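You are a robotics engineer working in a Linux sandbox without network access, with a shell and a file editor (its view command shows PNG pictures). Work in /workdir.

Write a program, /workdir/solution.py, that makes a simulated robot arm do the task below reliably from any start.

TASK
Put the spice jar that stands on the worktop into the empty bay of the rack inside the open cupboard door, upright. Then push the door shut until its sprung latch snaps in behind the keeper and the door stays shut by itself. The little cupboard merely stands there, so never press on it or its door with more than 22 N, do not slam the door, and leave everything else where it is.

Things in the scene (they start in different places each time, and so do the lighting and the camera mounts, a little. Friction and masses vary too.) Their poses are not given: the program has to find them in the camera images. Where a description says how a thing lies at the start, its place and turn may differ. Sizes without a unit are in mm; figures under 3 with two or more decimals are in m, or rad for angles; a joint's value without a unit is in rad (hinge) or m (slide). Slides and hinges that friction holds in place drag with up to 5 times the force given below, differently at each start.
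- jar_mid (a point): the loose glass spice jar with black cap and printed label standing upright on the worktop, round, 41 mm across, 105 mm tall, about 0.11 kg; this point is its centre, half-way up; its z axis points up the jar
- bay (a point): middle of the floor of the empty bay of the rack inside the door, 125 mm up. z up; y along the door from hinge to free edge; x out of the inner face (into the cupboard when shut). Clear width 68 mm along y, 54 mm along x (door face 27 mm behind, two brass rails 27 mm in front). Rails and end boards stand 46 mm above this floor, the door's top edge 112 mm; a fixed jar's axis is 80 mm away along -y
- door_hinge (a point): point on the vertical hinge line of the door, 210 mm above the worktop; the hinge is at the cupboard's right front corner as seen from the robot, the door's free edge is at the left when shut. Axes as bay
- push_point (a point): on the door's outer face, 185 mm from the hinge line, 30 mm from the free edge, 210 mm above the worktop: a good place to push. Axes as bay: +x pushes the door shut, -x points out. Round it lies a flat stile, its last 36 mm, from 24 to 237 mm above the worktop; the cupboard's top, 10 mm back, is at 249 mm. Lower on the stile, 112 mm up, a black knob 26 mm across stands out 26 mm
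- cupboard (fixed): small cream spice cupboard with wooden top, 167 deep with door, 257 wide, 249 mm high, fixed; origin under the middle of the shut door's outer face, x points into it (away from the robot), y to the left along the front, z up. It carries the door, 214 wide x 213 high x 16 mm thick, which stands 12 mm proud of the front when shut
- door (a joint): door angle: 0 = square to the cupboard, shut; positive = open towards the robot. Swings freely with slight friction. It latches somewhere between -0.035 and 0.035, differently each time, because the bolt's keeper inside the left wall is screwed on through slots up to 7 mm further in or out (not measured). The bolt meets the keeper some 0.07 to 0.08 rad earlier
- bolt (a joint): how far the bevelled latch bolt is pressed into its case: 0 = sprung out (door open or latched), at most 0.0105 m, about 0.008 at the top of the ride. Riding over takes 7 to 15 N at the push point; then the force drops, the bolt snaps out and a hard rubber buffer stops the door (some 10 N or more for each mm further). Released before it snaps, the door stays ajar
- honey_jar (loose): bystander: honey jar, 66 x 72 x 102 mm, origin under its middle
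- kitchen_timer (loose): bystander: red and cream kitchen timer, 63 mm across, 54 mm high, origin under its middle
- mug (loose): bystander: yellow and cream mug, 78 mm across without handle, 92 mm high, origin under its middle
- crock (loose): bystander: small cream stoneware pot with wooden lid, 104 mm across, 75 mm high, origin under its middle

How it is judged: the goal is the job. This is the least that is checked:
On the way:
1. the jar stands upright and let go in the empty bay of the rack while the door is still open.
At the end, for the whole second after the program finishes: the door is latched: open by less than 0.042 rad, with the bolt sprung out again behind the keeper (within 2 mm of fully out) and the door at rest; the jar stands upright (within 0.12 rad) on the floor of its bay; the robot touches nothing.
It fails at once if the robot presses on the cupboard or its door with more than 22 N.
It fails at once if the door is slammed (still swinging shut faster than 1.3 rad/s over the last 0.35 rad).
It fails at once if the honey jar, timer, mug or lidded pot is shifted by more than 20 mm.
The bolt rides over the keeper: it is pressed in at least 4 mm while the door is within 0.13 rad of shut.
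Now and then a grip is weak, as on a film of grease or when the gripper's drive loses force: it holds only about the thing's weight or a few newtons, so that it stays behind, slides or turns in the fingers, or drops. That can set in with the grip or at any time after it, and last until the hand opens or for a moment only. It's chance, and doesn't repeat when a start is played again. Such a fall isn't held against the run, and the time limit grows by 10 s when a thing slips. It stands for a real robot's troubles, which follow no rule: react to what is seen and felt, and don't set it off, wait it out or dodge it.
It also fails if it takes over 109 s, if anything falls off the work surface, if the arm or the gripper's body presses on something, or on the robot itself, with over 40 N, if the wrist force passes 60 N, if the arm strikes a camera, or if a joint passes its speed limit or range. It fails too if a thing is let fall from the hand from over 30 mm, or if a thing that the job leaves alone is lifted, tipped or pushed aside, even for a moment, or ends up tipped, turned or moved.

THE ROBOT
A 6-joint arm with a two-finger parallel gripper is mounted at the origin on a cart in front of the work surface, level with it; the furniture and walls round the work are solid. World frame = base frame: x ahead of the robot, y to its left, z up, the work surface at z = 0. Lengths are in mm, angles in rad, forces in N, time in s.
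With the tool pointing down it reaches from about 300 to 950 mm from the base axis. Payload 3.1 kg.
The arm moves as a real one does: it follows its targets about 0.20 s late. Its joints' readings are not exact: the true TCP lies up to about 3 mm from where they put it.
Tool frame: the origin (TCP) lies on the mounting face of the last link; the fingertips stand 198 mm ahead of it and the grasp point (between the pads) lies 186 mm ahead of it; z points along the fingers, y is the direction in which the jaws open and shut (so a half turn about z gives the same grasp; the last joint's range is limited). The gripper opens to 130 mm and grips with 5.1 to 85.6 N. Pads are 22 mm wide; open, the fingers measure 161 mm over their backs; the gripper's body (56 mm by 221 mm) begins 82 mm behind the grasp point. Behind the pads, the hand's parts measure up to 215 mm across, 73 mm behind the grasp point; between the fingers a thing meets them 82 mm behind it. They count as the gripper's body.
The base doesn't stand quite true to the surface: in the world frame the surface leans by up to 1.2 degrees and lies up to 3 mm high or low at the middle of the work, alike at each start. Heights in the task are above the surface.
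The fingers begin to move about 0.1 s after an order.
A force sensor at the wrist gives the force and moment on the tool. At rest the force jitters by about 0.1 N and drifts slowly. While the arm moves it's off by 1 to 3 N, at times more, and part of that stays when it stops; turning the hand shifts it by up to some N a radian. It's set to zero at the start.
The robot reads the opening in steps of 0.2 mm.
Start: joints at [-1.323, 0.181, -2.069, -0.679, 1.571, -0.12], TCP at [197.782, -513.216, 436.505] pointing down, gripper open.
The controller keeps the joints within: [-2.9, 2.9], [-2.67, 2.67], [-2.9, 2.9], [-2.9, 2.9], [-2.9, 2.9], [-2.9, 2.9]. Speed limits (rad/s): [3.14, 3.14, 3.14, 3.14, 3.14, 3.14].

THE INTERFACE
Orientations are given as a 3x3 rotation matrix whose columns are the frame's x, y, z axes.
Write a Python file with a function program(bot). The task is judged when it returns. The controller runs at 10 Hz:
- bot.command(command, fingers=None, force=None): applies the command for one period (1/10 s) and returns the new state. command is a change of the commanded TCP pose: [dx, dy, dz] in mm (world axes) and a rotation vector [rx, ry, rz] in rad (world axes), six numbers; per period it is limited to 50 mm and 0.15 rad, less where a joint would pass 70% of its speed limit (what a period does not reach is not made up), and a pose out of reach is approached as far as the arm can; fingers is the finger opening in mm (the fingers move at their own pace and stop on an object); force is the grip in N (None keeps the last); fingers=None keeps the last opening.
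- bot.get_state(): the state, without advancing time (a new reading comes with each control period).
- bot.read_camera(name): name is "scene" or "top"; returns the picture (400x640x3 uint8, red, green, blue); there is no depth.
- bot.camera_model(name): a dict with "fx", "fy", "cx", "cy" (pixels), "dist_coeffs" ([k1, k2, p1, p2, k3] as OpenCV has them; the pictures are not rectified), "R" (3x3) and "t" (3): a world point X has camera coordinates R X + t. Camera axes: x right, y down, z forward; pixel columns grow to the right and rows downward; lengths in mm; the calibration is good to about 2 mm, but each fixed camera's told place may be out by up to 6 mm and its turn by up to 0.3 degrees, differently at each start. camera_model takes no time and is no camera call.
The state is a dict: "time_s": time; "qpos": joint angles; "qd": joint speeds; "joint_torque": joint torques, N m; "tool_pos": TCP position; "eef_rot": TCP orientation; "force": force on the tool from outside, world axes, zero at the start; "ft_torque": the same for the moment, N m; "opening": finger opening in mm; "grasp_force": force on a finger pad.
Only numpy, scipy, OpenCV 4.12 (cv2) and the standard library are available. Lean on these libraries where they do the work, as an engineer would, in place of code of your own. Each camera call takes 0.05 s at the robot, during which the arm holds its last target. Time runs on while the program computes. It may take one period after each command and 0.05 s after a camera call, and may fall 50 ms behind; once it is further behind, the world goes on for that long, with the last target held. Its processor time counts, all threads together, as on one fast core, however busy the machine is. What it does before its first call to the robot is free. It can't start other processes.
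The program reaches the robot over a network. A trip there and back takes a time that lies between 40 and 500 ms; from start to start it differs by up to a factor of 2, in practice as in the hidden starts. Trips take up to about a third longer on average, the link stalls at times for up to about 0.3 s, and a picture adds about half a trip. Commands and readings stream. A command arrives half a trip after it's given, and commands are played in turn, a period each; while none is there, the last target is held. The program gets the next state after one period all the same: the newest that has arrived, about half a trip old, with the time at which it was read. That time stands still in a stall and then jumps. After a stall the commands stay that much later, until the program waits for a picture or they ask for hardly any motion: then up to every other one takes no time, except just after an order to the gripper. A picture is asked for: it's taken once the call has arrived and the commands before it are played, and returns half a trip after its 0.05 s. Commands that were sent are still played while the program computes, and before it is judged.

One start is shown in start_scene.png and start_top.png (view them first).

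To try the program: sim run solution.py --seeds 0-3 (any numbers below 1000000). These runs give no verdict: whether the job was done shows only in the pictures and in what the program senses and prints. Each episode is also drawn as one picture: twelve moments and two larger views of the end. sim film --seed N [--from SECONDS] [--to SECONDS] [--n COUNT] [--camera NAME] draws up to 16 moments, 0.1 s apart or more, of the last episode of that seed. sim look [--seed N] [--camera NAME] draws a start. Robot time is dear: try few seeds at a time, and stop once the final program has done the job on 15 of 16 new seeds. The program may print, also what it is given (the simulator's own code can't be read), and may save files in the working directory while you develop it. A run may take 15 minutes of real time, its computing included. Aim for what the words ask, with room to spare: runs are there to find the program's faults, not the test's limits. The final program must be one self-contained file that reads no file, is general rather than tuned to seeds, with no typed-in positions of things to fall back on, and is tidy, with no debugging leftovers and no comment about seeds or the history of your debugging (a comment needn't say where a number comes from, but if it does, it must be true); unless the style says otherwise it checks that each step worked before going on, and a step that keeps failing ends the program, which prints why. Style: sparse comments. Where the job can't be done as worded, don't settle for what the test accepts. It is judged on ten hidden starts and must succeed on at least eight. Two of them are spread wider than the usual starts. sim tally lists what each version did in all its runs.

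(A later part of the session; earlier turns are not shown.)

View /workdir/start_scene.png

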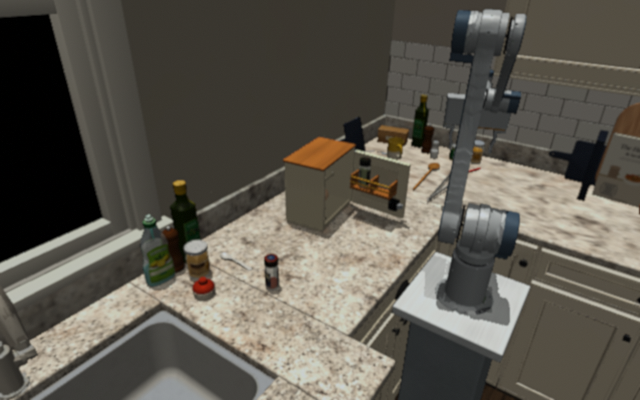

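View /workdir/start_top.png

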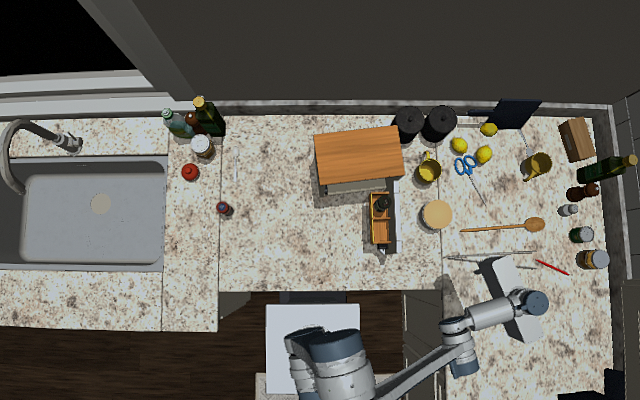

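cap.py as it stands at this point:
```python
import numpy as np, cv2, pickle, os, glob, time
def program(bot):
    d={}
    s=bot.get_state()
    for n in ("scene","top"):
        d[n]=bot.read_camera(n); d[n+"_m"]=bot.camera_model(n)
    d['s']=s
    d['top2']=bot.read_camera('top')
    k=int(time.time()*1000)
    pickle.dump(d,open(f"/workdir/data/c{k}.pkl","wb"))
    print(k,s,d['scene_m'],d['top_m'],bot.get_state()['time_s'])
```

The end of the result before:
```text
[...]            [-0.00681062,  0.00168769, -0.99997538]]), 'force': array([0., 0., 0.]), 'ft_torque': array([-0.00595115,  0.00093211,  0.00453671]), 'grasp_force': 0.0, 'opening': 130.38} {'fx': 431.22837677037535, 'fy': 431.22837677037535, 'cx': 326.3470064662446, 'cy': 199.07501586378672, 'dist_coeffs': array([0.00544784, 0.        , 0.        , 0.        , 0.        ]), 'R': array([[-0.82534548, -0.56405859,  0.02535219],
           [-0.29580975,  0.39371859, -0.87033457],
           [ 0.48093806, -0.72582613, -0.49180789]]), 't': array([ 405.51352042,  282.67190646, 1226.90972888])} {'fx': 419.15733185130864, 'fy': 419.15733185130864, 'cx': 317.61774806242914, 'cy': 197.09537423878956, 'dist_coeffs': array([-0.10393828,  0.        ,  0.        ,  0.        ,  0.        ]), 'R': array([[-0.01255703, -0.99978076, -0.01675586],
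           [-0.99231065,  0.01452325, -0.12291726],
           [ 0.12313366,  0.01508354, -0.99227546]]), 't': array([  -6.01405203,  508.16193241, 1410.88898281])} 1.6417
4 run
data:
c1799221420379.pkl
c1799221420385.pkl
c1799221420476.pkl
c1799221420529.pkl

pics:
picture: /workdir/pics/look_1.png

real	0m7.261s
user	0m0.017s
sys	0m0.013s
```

```bash
cd /workdir; ls pics; cat > view.py <<'E'
import pickle,glob,cv2,numpy as np,sys
fs=sorted(glob.glob('data/c*.pkl'))
rows=[]
for f in fs:
    d=pickle.load(open(f,'rb'))
    a=cv2.resize(d['scene'][100:320,150:480,::-1],None,fx=2.5,fy=2.5,interpolation=cv2.INTER_CUBIC)
    b=cv2.resize(d['top'][90:310,150:480,::-1],None,fx=2.5,fy=2.5,interpolation=cv2.INTER_CUBIC)
    rows.append(np.hstack([a,b]))
    for n in('scene','top'):
        m=d[n+'_m'];print(n,-m['R'].T@m['t'])
    print(np.abs(d['top'].astype(int)-d['top2']).mean())
cv2.imwrite('v0.png',np.vstack(rows[:2]));cv2.imwrite('v1.png',np.vstack(rows[2:4]))
E
python3 view.py
```

View /workdir/v0.png

View /workdir/v1.png

View /workdir/pics/look_1.png

```text
look_1.png
scene [-176.84119871  996.74850808  826.21884275]
top [ 328.86780657  -15.79284037 1443.30570005]
0.9150390625
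scene [-181.3780667   996.34060301  834.87491223]
top [ 315.27794877  -34.3130357  1467.66556747]
0.9228046875
scene [-160.63053122 1015.10000622  828.87740108]
top [ 328.57648004  -26.42650729 1438.69233063]
0.9510143229166667
scene [-171.7617292  1007.96334783  839.14236134]
top [ 330.45104886  -34.67409488 1462.35161696]
0.9248020833333334
```

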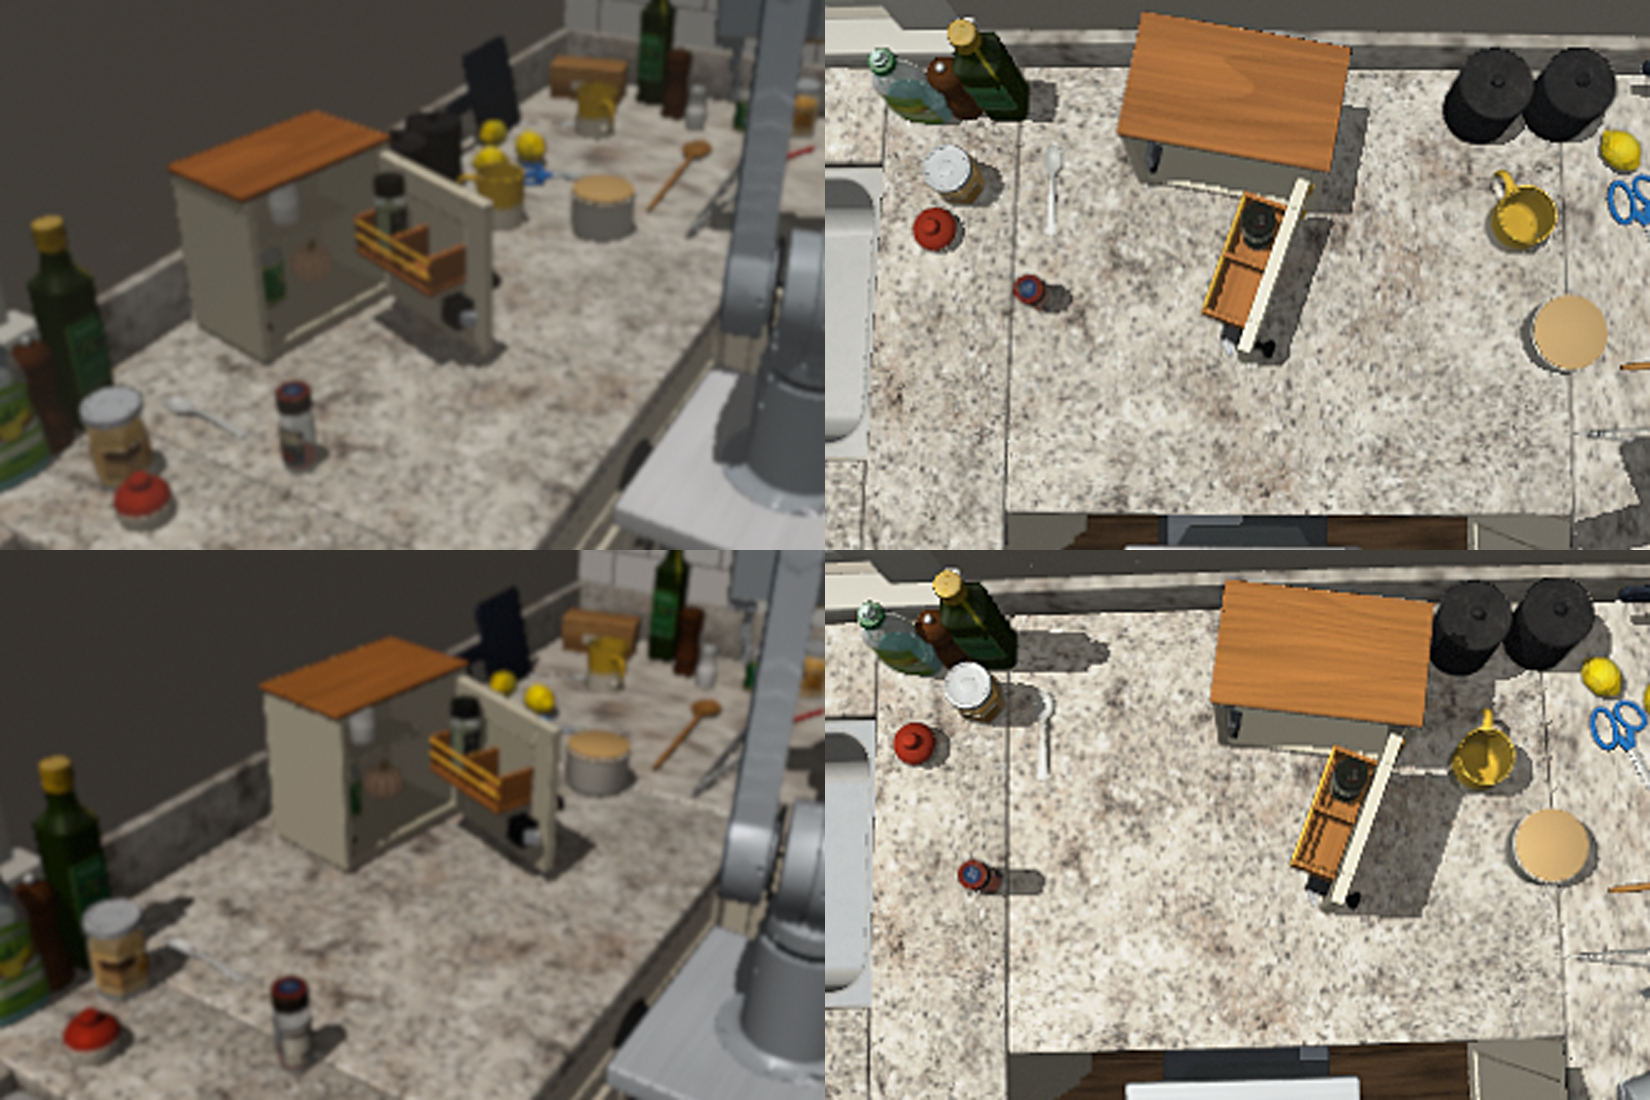

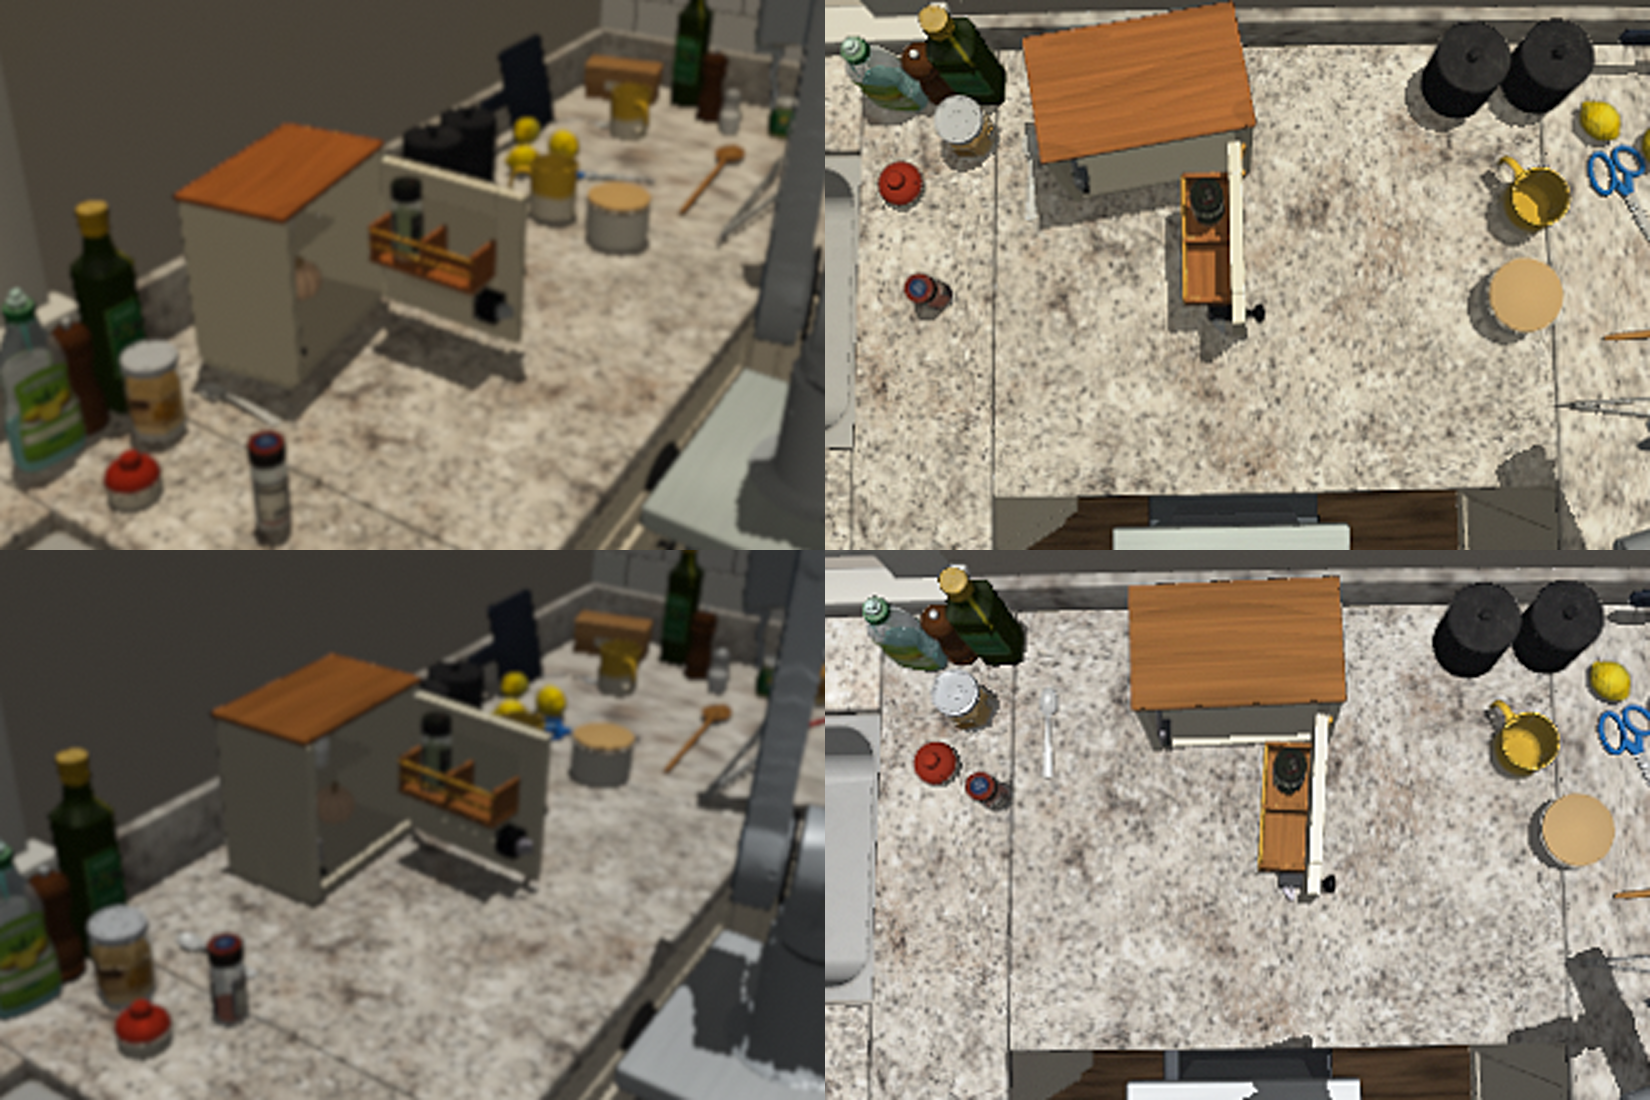

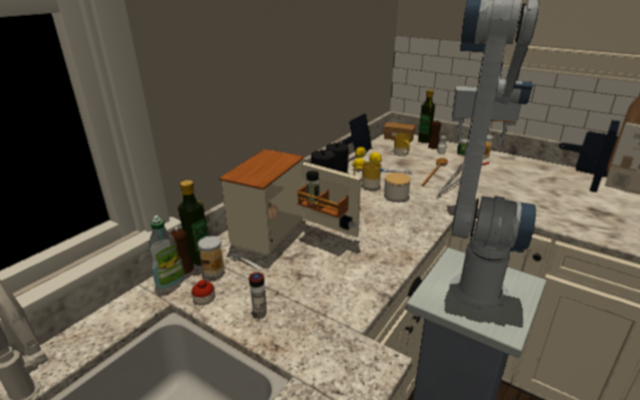

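```bash
cd /workdir; sed -i "/top2/d; s/    print.*/    print(k)/" cap.py; sim run cap.py --seeds 4-15 | grep -E "seed|  17" | paste - - 
cat > ex1.py <<'E'
import numpy as np, cv2, pickle, time
from scipy.spatial.transform import Rotation as Ro
def program(bot):
    log=[];pics=[]
    s=bot.get_state(); P=s['tool_pos'].copy(); R=s['eef_rot'].copy()
    def go(p,Rt,n,f=None):
        nonlocal P,R
        p=np.array(p,float);dp=p-P; dr=Ro.from_matrix(Rt@R.T).as_rotvec()
        u=np.diff(0.5-0.5*np.cos(np.linspace(0,np.pi,n+1)))
        for a in u:
            s=bot.command(np.r_[dp*a,dr*a],fingers=f); P=P+dp*a; log.append((P.copy(),s))
        R=Rt
        for i in range(8): s=bot.command(np.zeros(6)); log.append((P.copy(),s))
        print(P,s['time_s'],s['tool_pos'].round(2),s['qpos'].round(3),s['force'].round(2),s['opening'],s['grasp_force'])
    def snap():
        pics.append(dict(scene=bot.read_camera('scene'),top=bot.read_camera('top'),s=bot.get_state()))
    def D(yaw,tilt=0): return (Ro.from_euler('z',yaw)*Ro.from_euler('y',-tilt)).as_matrix()@np.diag([1.,-1,-1])
    snap()
    go([420,-250,520],D(-1.57),15)
    go([450,0,520],D(-1.57),12,41);snap()
    go([450,150,480],D(0),20,130);snap()
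    go([330,150,450],D(0,0.8),15,0);snap()
    go([400,250,450],D(0.8,-0.5),20,60);snap()
    pickle.dump(dict(log=log,pics=pics,scene_m=bot.camera_model('scene'),top_m=bot.camera_model('top')),open('/workdir/data/ex1.pkl','wb'))
E
sim run ex1.py --seeds 0
```

```text
seed 4: ran (2.26 s)	    1799221512367
seed 5: ran (2.53 s)	    1799221512445
seed 6: ran (2.31 s)	    1799221512528
seed 7: ran (2.29 s)	    1799221512754
seed 8: ran (2.56 s)	    1799221517370
seed 9: ran (2.44 s)	    1799221517001
seed 10: ran (2.33 s)	    1799221516858
seed 11: ran (2.18 s)	    1799221516820
seed 12: ran (2.41 s)	    1799221521304
seed 13: ran (2.13 s)	    1799221521433
seed 14: ran (1.99 s)	    1799221520994
seed 15: ran (2.53 s)	    1799221522166
seed 0: ran (17.56 s)
  peaks (forces smoothed over 0.04 s; joint_speed as a share of its limit): {'wrist_N': 1.9, 'joint_speed': 0.57}
  printed:
    [ 420. -250.  520.] 3.0 [ 420.65 -249.08  522.48] [-0.67  -0.053 -2.041 -0.422  1.567  0.899] [ 0.5  -0.39 -0.16] 130.38 0.0
    [4.5000000e+02 8.8817842e-15 5.2000000e+02] 5.0083 [450.55   0.81 522.47] [-0.144 -0.14  -2.114 -0.405  1.565  1.424] [ 0.46 -0.24 -0.26] 41.082 0.0
    [450. 150. 480.] 8.625 [450.8  150.91 482.83] [ 0.184 -0.038 -2.156 -0.555  1.571  0.182] [-1.75 -0.9  -0.06] 129.888 0.0
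    [330. 150. 450.] 11.7333 [330.73 150.95 452.78] [ 0.271  0.272 -2.678 -2.167  1.378  0.188] [-1.05 -0.61 -1.12] 0.49200000000000005 0.0
    [400. 250. 450.] 15.3333 [400.57 250.86 452.52] [ 0.436 -0.008 -1.964  0.081  1.403 -0.325] [-1.96 -1.9   0.62] 60.024 0.0
seed 0 drawn, picture: /workdir/pics/film_17_0.png
1 run
```

```bash
cd /workdir; cat > view2.py <<'E'
import pickle,glob,cv2,numpy as np,sys
d=pickle.load(open('data/ex1.pkl','rb'))
rows=[]
for p in d['pics'][1:]:
    a=cv2.resize(p['scene'][0:300,150:550,::-1],None,fx=2,fy=2,interpolation=cv2.INTER_CUBIC)
    b=cv2.resize(p['top'][50:350,100:500,::-1],None,fx=2,fy=2,interpolation=cv2.INTER_CUBIC)
    rows.append(np.hstack([a,b]))
cv2.imwrite('v0.png',np.vstack(rows[:2]));cv2.imwrite('v1.png',np.vstack(rows[2:4]))
for P,s in d['log'][:60]: print(P.round(1),s['time_s'],s['tool_pos'].round(1),s['force'].round(2),s['opening'])
fs=sorted(glob.glob('data/c*.pkl'))[4:]
ims=[cv2.resize(pickle.load(open(f,'rb'))['top'][80:300,150:480,::-1],None,fx=1.5,fy=1.5) for f in fs]
cv2.imwrite('v2.png',np.vstack([np.hstack(ims[i:i+3]) for i in range(0,12,3)]))
E
python3 view2.py
```

View /workdir/v0.png

View /workdir/v1.png

View /workdir/v2.png

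```text
[ 199.5 -511.3  434.8] 0.7917 [ 197.1 -514.2  433.8] [ 0.04 -0.   -0.01] 130.38
[ 206.7 -502.7  437.6] 0.9083 [ 197.1 -514.2  433.9] [ 0.05 -0.08  0.02] 130.38
[ 218.3 -488.9  442.1] 1.0083 [ 197.1 -514.2  433.9] [ 0.05 -0.07 -0.08] 130.38
[ 233.9 -470.5  448.1] 1.1083 [ 197.3 -514.   434. ] [-0.33 -0.07 -0.83] 130.38
[ 252.8 -448.1  455.4] 1.1917 [ 199.2 -512.4  436.2] [-0.45 -0.47 -0.72] 130.38
[ 274.1 -422.9  463.6] 1.3 [ 205.6 -505.3  440.1] [-1.44 -0.79 -0.35] 130.38
[ 296.9 -395.9  472.4] 1.3917 [ 214.6 -494.7  443.5] [-0.61  0.11 -0.69] 130.38
[ 320.2 -368.3  481.4] 1.4833 [ 226.9 -480.5  448.4] [-0.24 -0.28  0.12] 130.38
[ 343.  -341.3  490.2] 1.5917 [ 245.3 -459.3  455.5] [-0.77  0.38  0.23] 130.38
[ 364.3 -316.   498.5] 1.6917 [ 265.3 -436.2  463.2] [-0.18 -0.79 -0.73] 130.38
[ 383.1 -293.7  505.7] 1.8083 [ 290.9 -406.4  473.1] [-0.33  0.37 -0.91] 130.38
[ 398.7 -275.2  511.8] 1.9 [ 311.6 -381.7  480.6] [ 0.83 -0.63  0.42] 130.38
[ 410.4 -261.4  516.3] 1.9833 [ 330.4 -358.5  486.1] [ 0.02 -0.32 -0.5 ] 130.38
[ 417.6 -252.9  519.1] 2.1 [ 356.3 -327.5  495.8] [0.43 0.24 0.87] 130.38
[ 420. -250.  520.] 2.2 [ 375.5 -304.2  503.3] [-0.45 -0.08  0.21] 130.38
[ 420. -250.  520.] 2.2917 [ 390.7 -285.7  509.3] [1.45 0.85 0.5 ] 130.38
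[ 420. -250.  520.] 2.4 [ 404.8 -268.3  514.8] [ 0.97  0.39 -0.47] 130.38
[ 420. -250.  520.] 2.5083 [ 414.1 -256.6  518.5] [ 0.51 -0.02 -0.42] 130.38
[ 420. -250.  520.] 2.6 [ 418.3 -251.4  520.4] [ 0.74  0.08 -0.11] 130.38
[ 420. -250.  520.] 2.7 [ 420.  -249.4  521.6] [ 0.56  0.22 -0.34] 130.38
[ 420. -250.  520.] 2.7917 [ 420.5 -249.   522.1] [ 0.54  0.   -0.29] 130.38
[ 420. -250.  520.] 2.9 [ 420.6 -249.   522.3] [ 0.58 -0.32 -0.14] 130.38
[ 420. -250.  520.] 3.0 [ 420.6 -249.1  522.5] [ 0.5  -0.39 -0.16] 130.38
[ 420.5 -245.7  520. ] 3.1083 [ 420.7 -249.1  522.6] [ 0.72  0.03 -0.2 ] 130.38
[ 422.  -233.3  520. ] 3.2 [ 420.7 -249.1  522.6] [ 0.57 -0.25 -0.21] 130.38
[ 424.4 -213.4  520. ] 3.3 [ 420.7 -249.1  522.6] [ 0.63 -0.18 -0.25] 130.38
[ 427.5 -187.5  520. ] 3.4 [ 420.8 -248.8  522.8] [ 0.29 -0.45 -0.35] 125.46000000000002
[ 431.1 -157.4  520. ] 3.5 [ 421.  -246.5  524.2] [-2.42 -5.57  0.02] 100.36800000000001
[ 435. -125.  520.] 3.6083 [ 422.6 -235.2  524.3] [ 0.28 -0.77 -1.36] 68.388
[438.9 -92.6 520. ] 3.7 [ 424.7 -219.3  523.8] [ 0.37 -1.4   0.04] 46.248000000000005
[442.5 -62.5 520. ] 3.8083 [ 428.1 -194.4  523.9] [ 0.99 -1.11 -0.52] 41.574
[445.6 -36.6 520. ] 3.9083 [ 431.8 -166.6  524. ] [ 1.21 -0.52 -0.63] 41.082
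[448.  -16.7 520. ] 4.0 [ 435.4 -138.6  524. ] [-0.34  0.21 -0.35] 41.082
[449.5  -4.3 520. ] 4.1083 [ 439.7 -104.1  524.1] [ 1.16 -0.72  0.41] 41.082
[450.   0. 520.] 4.2 [443.1 -75.6 524.1] [ 1.27 -0.38  0.69] 41.082
[450.   0. 520.] 4.3083 [446.2 -46.7 524. ] [ 0.63  0.56 -0.39] 41.082
[450.   0. 520.] 4.4 [447.8 -26.7 524. ] [-0.01  0.96 -0.07] 41.082
[450.   0. 520.] 4.5 [448.6 -11.2 523.9] [ 0.58  0.97 -0.24] 41.082
[450.   0. 520.] 4.6083 [449.2  -2.7 523. ] [ 0.48  0.74 -0.05] 41.082
[450.   0. 520.] 4.7 [ 4.496e+02 -1.000e-01  5.224e+02] [ 0.18  0.   -0.2 ] 41.082
[450.   0. 520.] 4.8 [450.1   0.7 522.3] [ 0.44 -0.12 -0.26] 41.082
[450.   0. 520.] 4.9 [450.4   0.8 522.4] [ 0.52 -0.18 -0.17] 41.082
[450.   0. 520.] 5.0083 [450.5   0.8 522.5] [ 0.46 -0.24 -0.26] 41.082
[450.    0.9 519.8] 5.9 [450.7   0.9 522.6] [ 0.39 -0.24 -0.12] 41.082
[450.    3.7 519. ] 6.0083 [450.7   1.  522.6] [ 0.3  -0.2  -0.13] 41.082
[450.    8.2 517.8] 6.1167 [450.7   1.  522.6] [ 0.4  -0.24 -0.22] 41.082
[450.   14.3 516.2] 6.2 [450.7   1.1 522.6] [ 0.47 -0.33  0.01] 47.47800000000001
[450.   22.  514.1] 6.3083 [450.8   2.1 522.5] [-0.06 -0.5  -0.33] 76.014
[450.   30.9 511.8] 6.425 [451.2   4.8 522.7] [-0.16 -0.45 -0.44] 110.45400000000001
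[450.   41.  509.1] 6.5167 [451.4   8.5 522.5] [-0.3  -0.8  -0.24] 126.93600000000002
[450.   51.8 506.2] 6.6167 [451.5  13.6 521.2] [ 0.08 -0.07 -0.02] 129.642
[450.   63.3 503.1] 6.7083 [451.5  19.6 519.6] [ 1.08 -0.26  0.64] 129.888
[450.  75. 500.] 6.825 [451.6  29.  517.1] [ 0.82 -0.5   0.09] 129.888
[450.   86.7 496.9] 6.9083 [451.6  36.8 515. ] [-0.77  0.33  0.58] 129.888
[450.   98.2 493.8] 7.025 [451.6  48.9 511.7] [-0.22 -0.58  0.13] 129.888
[450.  109.  490.9] 7.125 [451.7  60.  508.8] [-0.95  0.41  0.98] 129.888
[450.  119.1 488.2] 7.225 [451.7  71.4 505.7] [-0.53  0.18 -0.15] 129.888
[450.  128.  485.9] 7.3 [451.7  80.2 503.4] [-0.89 -0.12 -0.41] 129.888
[450.  135.7 483.8] 7.425 [451.7  94.5 499.5] [-1.75  0.57  0.19] 129.888
[450.  141.8 482.2] 7.5083 [451.7 103.7 497.1] [-1.5   0.23 -0.37] 129.888
```

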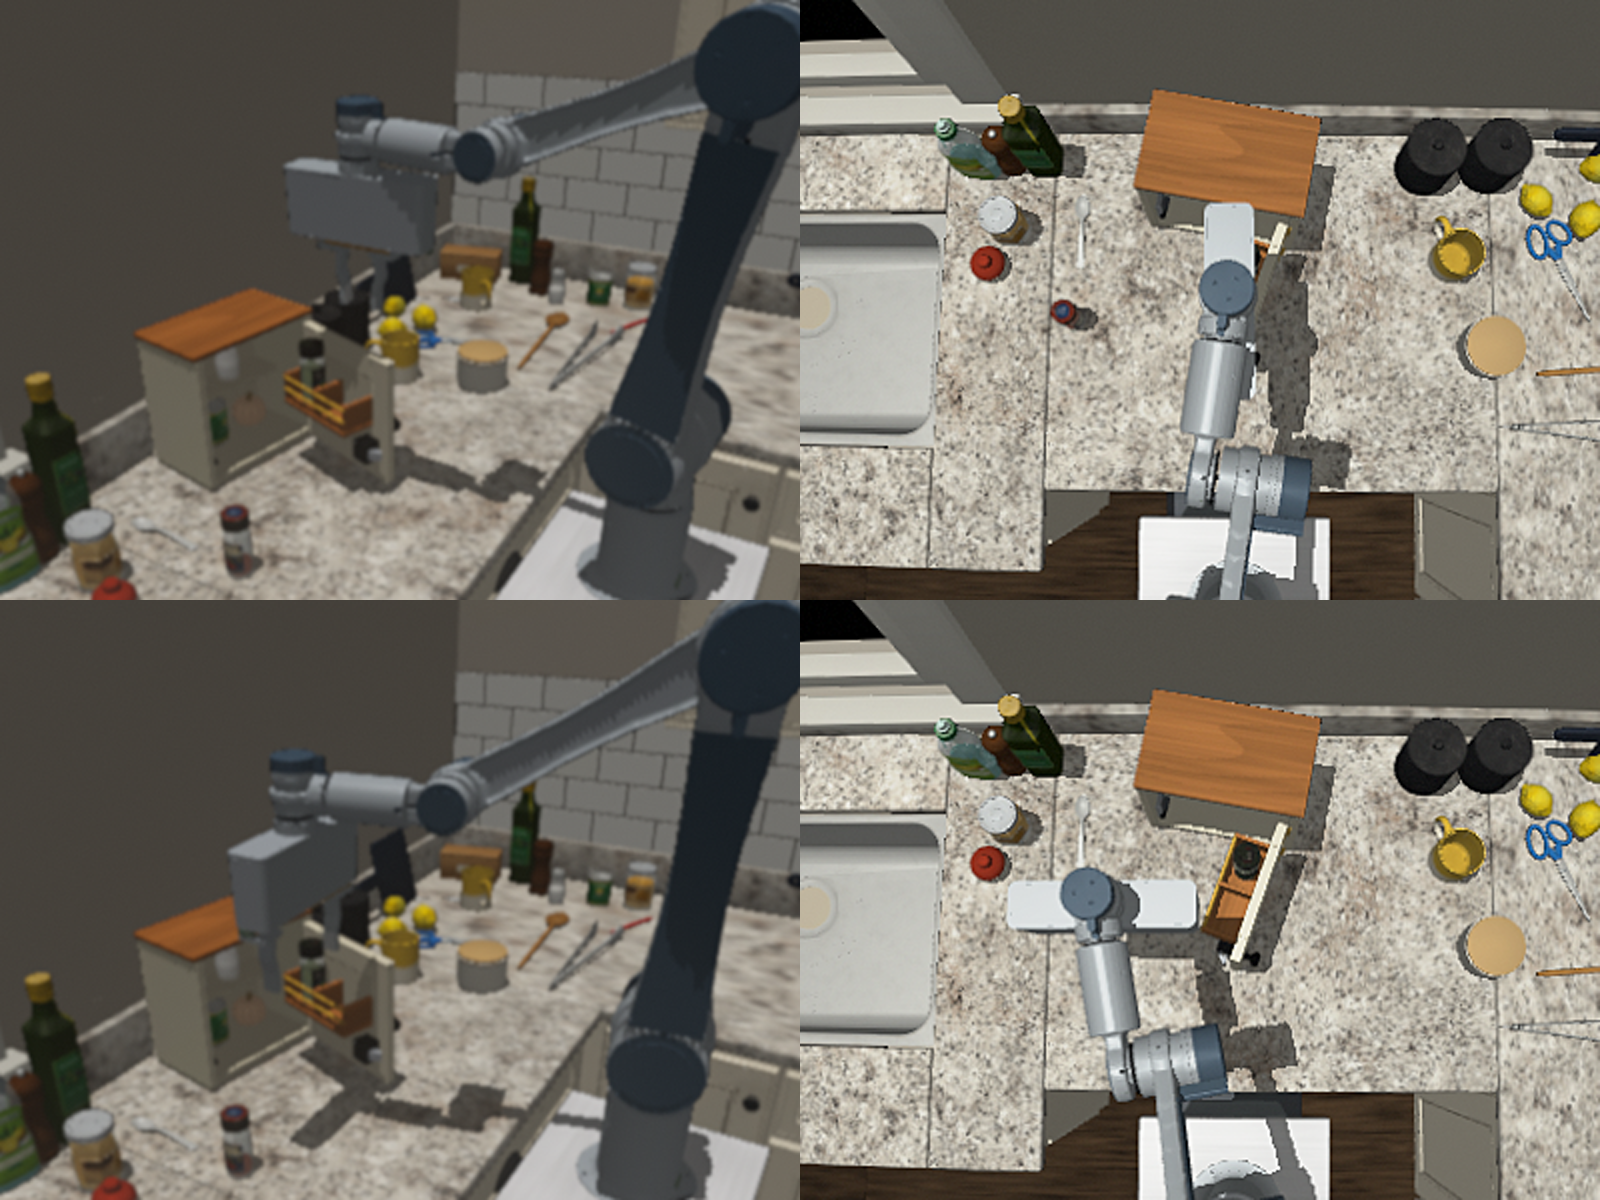

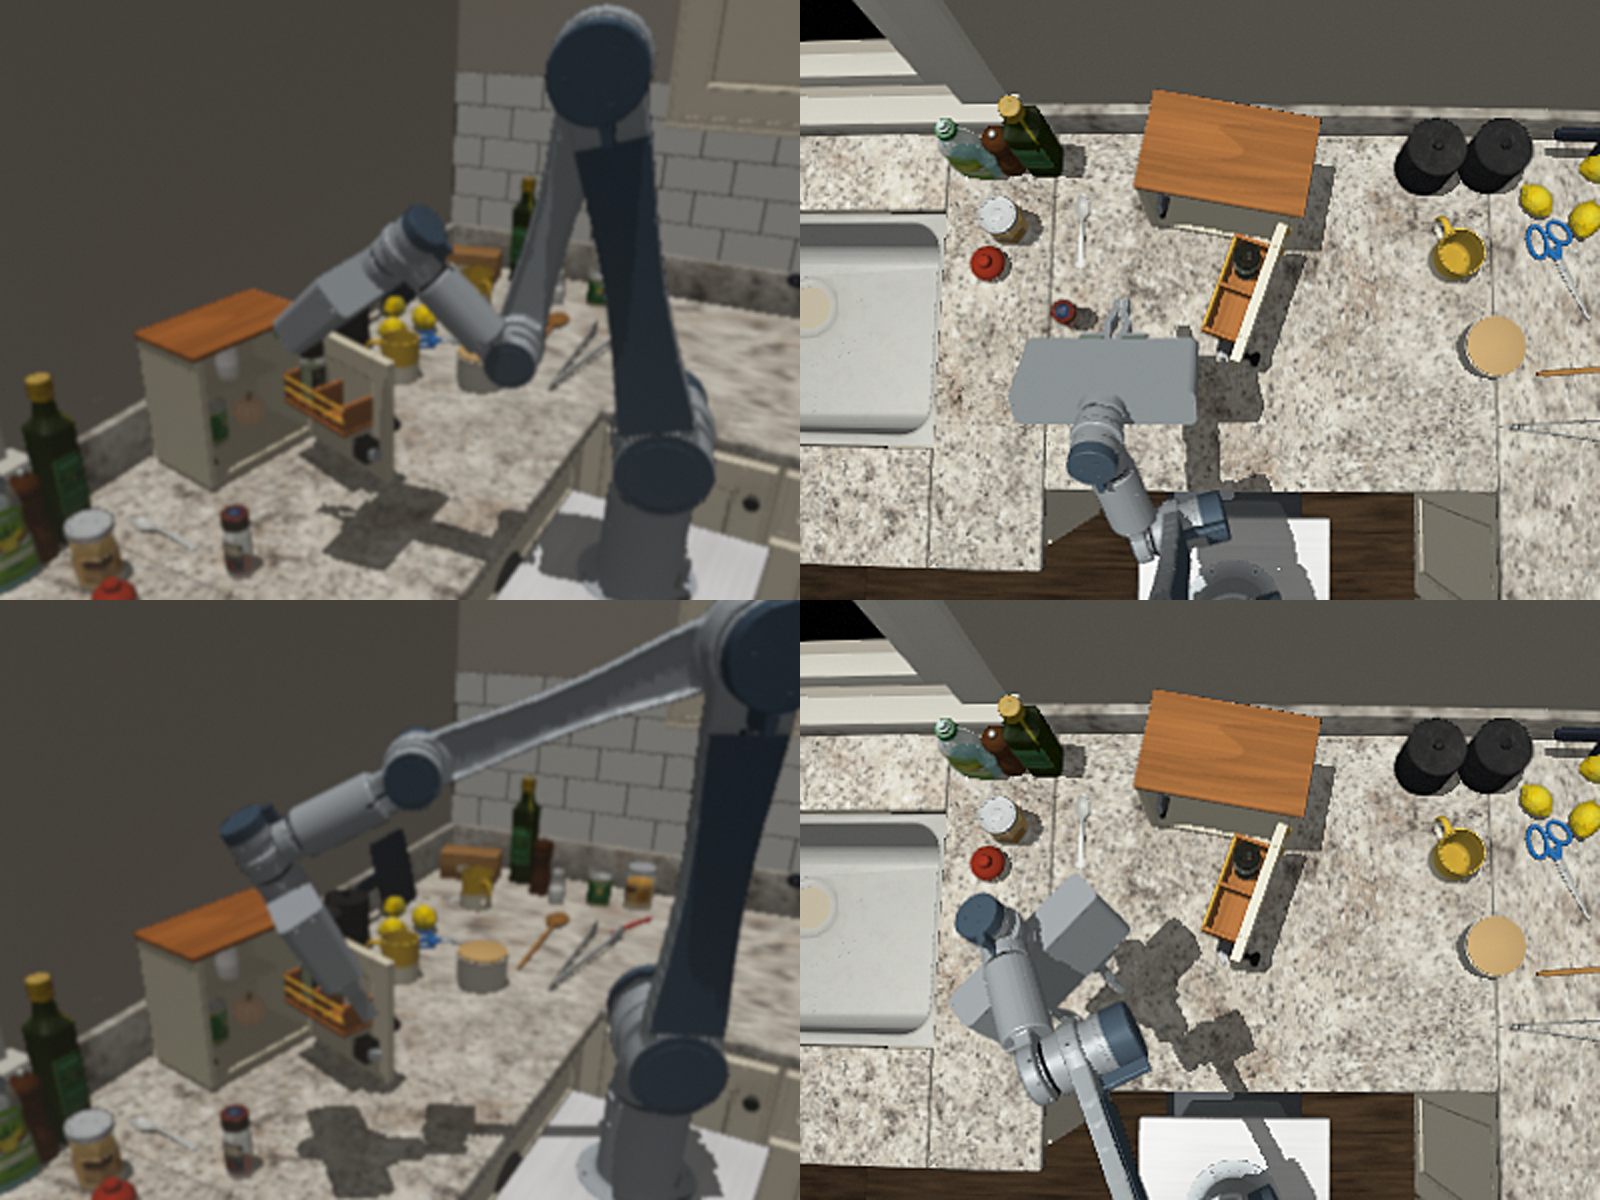

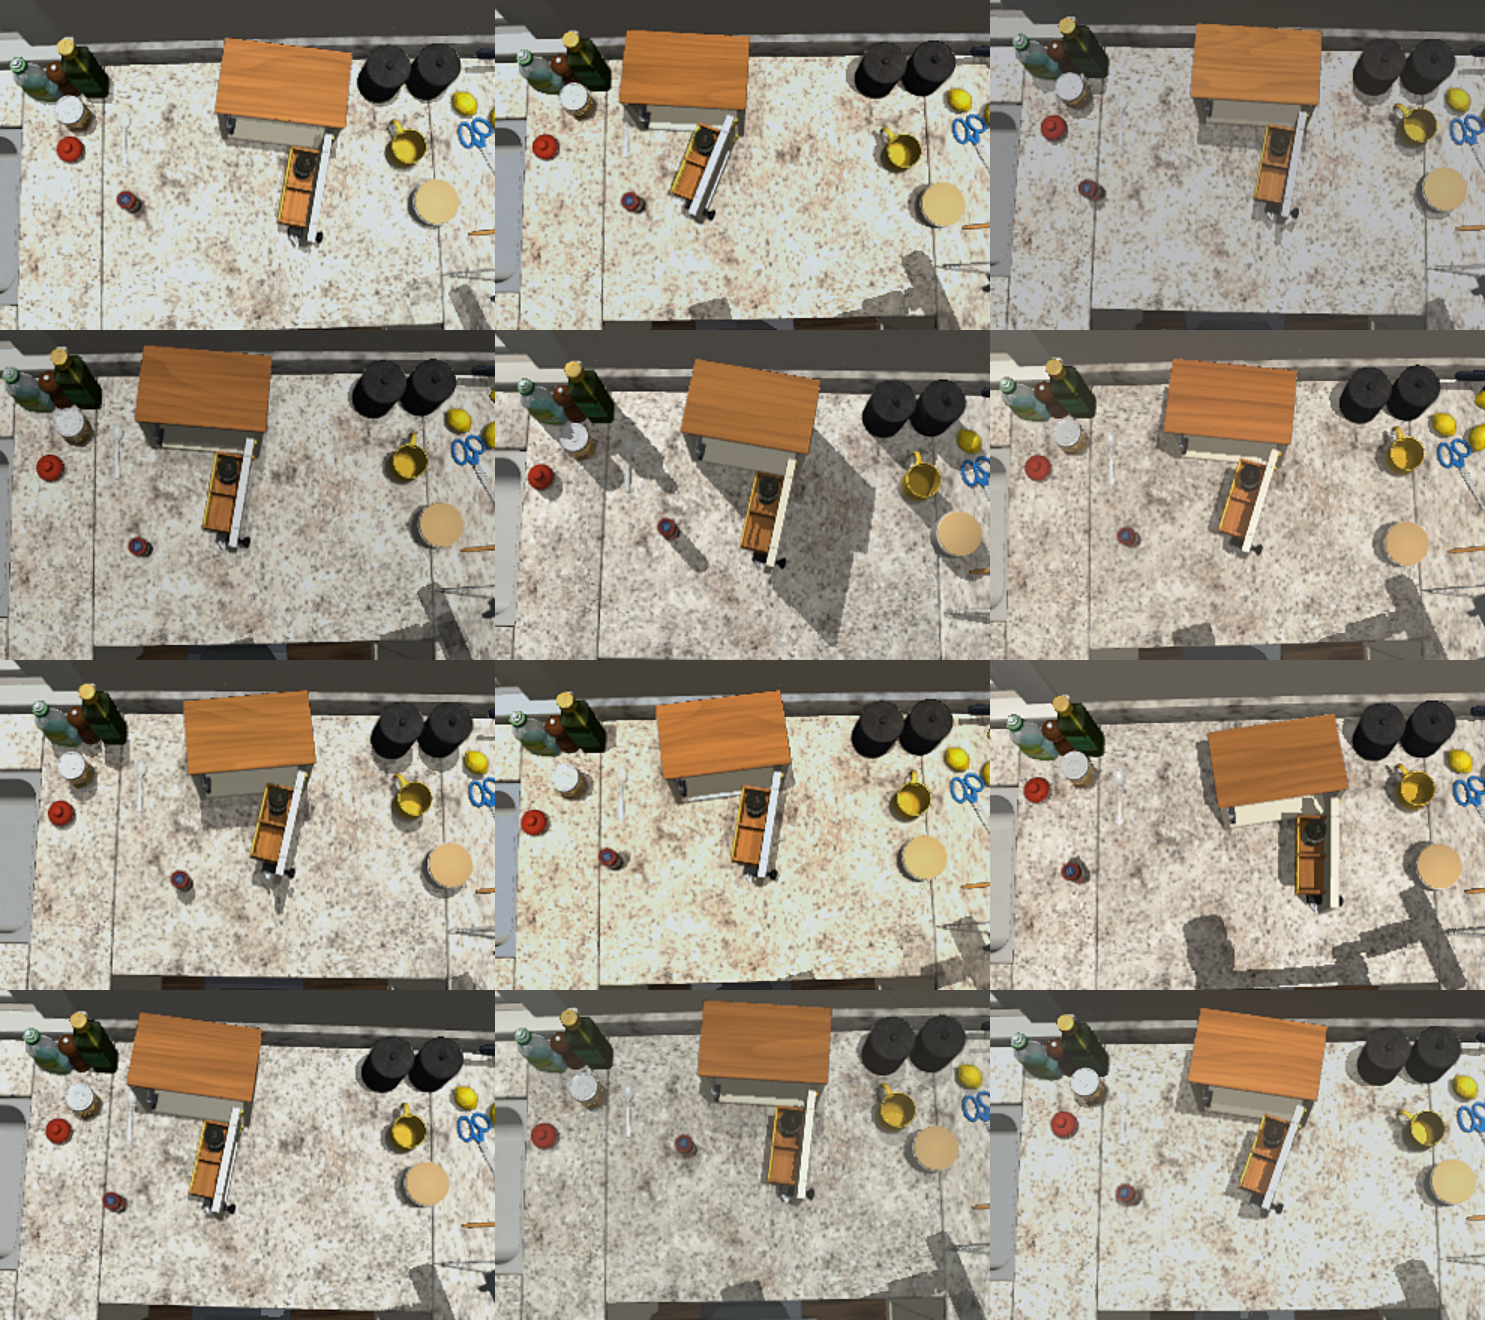

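```bash
cd /workdir; cat > kin.py <<'E'
import pickle,numpy as np
from scipy.optimize import least_squares
from scipy.spatial.transform import Rotation as Ro
d=pickle.load(open('data/ex1.pkl','rb'))
S=[s for P,s in d['log']]
Q=np.array([s['qpos'] for s in S]);T=np.array([s['tool_pos'] for s in S]);RR=np.array([s['eef_rot'] for s in S])
q1,q2,q3,q4,q5,q6=Q.T
r=np.c_[np.cos(q1),np.sin(q1),0*q1];t=np.c_[-np.sin(q1),np.cos(q1),0*q1];z=np.array([0,0,1.])+0*r
import itertools
for s2,s3,s4 in itertools.product([1,-1],repeat=3):
    a2=s2*q2;a3=a2+s3*q3;a4=a3+s4*q4
    B=[z,r,t]
    for a in(a2,a3,a4):
        B+=[np.sin(a)[:,None]*r+np.cos(a)[:,None]*z,np.cos(a)[:,None]*r-np.sin(a)[:,None]*z]
    B+=[RR[:,:,2]]
    A=np.stack([b.ravel() for b in B],1)
    x,*_=np.linalg.lstsq(A,T.ravel(),rcond=None)
    print(s2,s3,s4,x.round(1),np.abs(A@x-T.ravel()).max())
E
python3 kin.py
cat > geo.py <<'E'
import pickle,glob,cv2,numpy as np
from scipy.optimize import least_squares
class Cam:
    def __init__(s,m):
        s.K=np.array([[m['fx'],0,m['cx']],[0,m['fy'],m['cy']],[0,0,1]]);s.D=np.array(m['dist_coeffs'],float);s.R=np.array(m['R']);s.t=np.array(m['t']);s.C=-s.R.T@s.t
    def proj(s,X):
        X=np.asarray(X,float);c=X@s.R.T+s.t;u=c[...,:2]/c[...,2:];r2=(u**2).sum(-1,keepdims=True)
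        return u*(1+s.D[0]*r2)*[s.K[0,0],s.K[1,1]]+s.K[:2,2]
    def back(s,uv,z):
        n=cv2.undistortPoints(np.asarray(uv,float).reshape(-1,1,2),s.K,s.D).reshape(-1,2)
        d=np.c_[n,np.ones(len(n))]@s.R
        return s.C+d*((z-s.C[2])/d[:,2])[:,None]
D=[pickle.load(open(f,'rb')) for f in sorted(glob.glob('data/c*.pkl'))]
E
cat > g1.py <<'E'
from geo import *
out=[]
for d in D[:1]+D[6:7]+D[8:9]+D[11:13]+D[14:15]:
    im=d['top'];c=Cam(d['top_m'])
    hsv=cv2.cvtColor(im,cv2.COLOR_RGB2HSV)
    m=((hsv[...,0]>7)&(hsv[...,0]<19)&(hsv[...,1]>110)).astype(np.uint8)
    n,l,st,ce=cv2.connectedComponentsWithStats(cv2.morphologyEx(m,cv2.MORPH_OPEN,np.ones((3,3))))
    k=1+np.argmax(st[1:,4]);u,v=ce[k].astype(int)
    cr=im[v-35:v+125,u-60:u+70]
    out.append(cv2.resize(cr[...,::-1],None,fx=4.5,fy=4.5,interpolation=cv2.INTER_NEAREST))
cv2.imwrite('v0.png',np.vstack([np.hstack(out[:3]),np.hstack(out[3:])]))
E
python3 g1.py
```

View /workdir/v0.png

```text
1 1 1 [274.5 181.4  64.9 -35.7 470.3  29.  411.3  21.6 -96.9  29.4] 32.867631241776735
1 1 -1 [ 409.8  243.3   67.  -218.6  252.8 -182.1  297.8   19.1    8.8   65.4] 44.00936807171013
1 -1 1 [240.8   0.   65.9 469.4  -0.  349.1  -0.  190.   -0.   46.6] 8.526512829121202e-13
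1 -1 -1 [339.3 279.9  65.8 534.2 202.9 199.3 357.1 -47.1 -44.7  44.1] 49.547236946930695
-1 1 1 [ 633.8  738.9   61.8 -473.7 -159.2  -97.7  406.5   81.   -78.4  -25.8] 46.17589454794364
-1 1 -1 [ 733.7  706.7   66.6 -356.  -242.1 -151.5  182.3   28.   -73.9   58.7] 55.38893276044689
-1 -1 1 [ 629.9  917.2   61.9  174.5 -852.9  331.5   71.   178.   117.6  -25.4] 19.845011238271127
-1 -1 -1 [712.5 628.4  63.9 -21.  -45.8 -27.6 277.1  13.3 -68.4  11. ] 60.51264412619787
Traceback (most recent call last):
  File "/workdir/g1.py", line 11, in <module>
    cv2.imwrite('v0.png',np.vstack([np.hstack(out[:3]),np.hstack(out[3:])]))
                                                       ~~~~~~~~~^^^^^^^^^
ValueError: all the input array dimensions except for the concatenation axis must match exactly, but along dimension 0, the array at index 0 has size 720 and the array at index 1 has size 302
```

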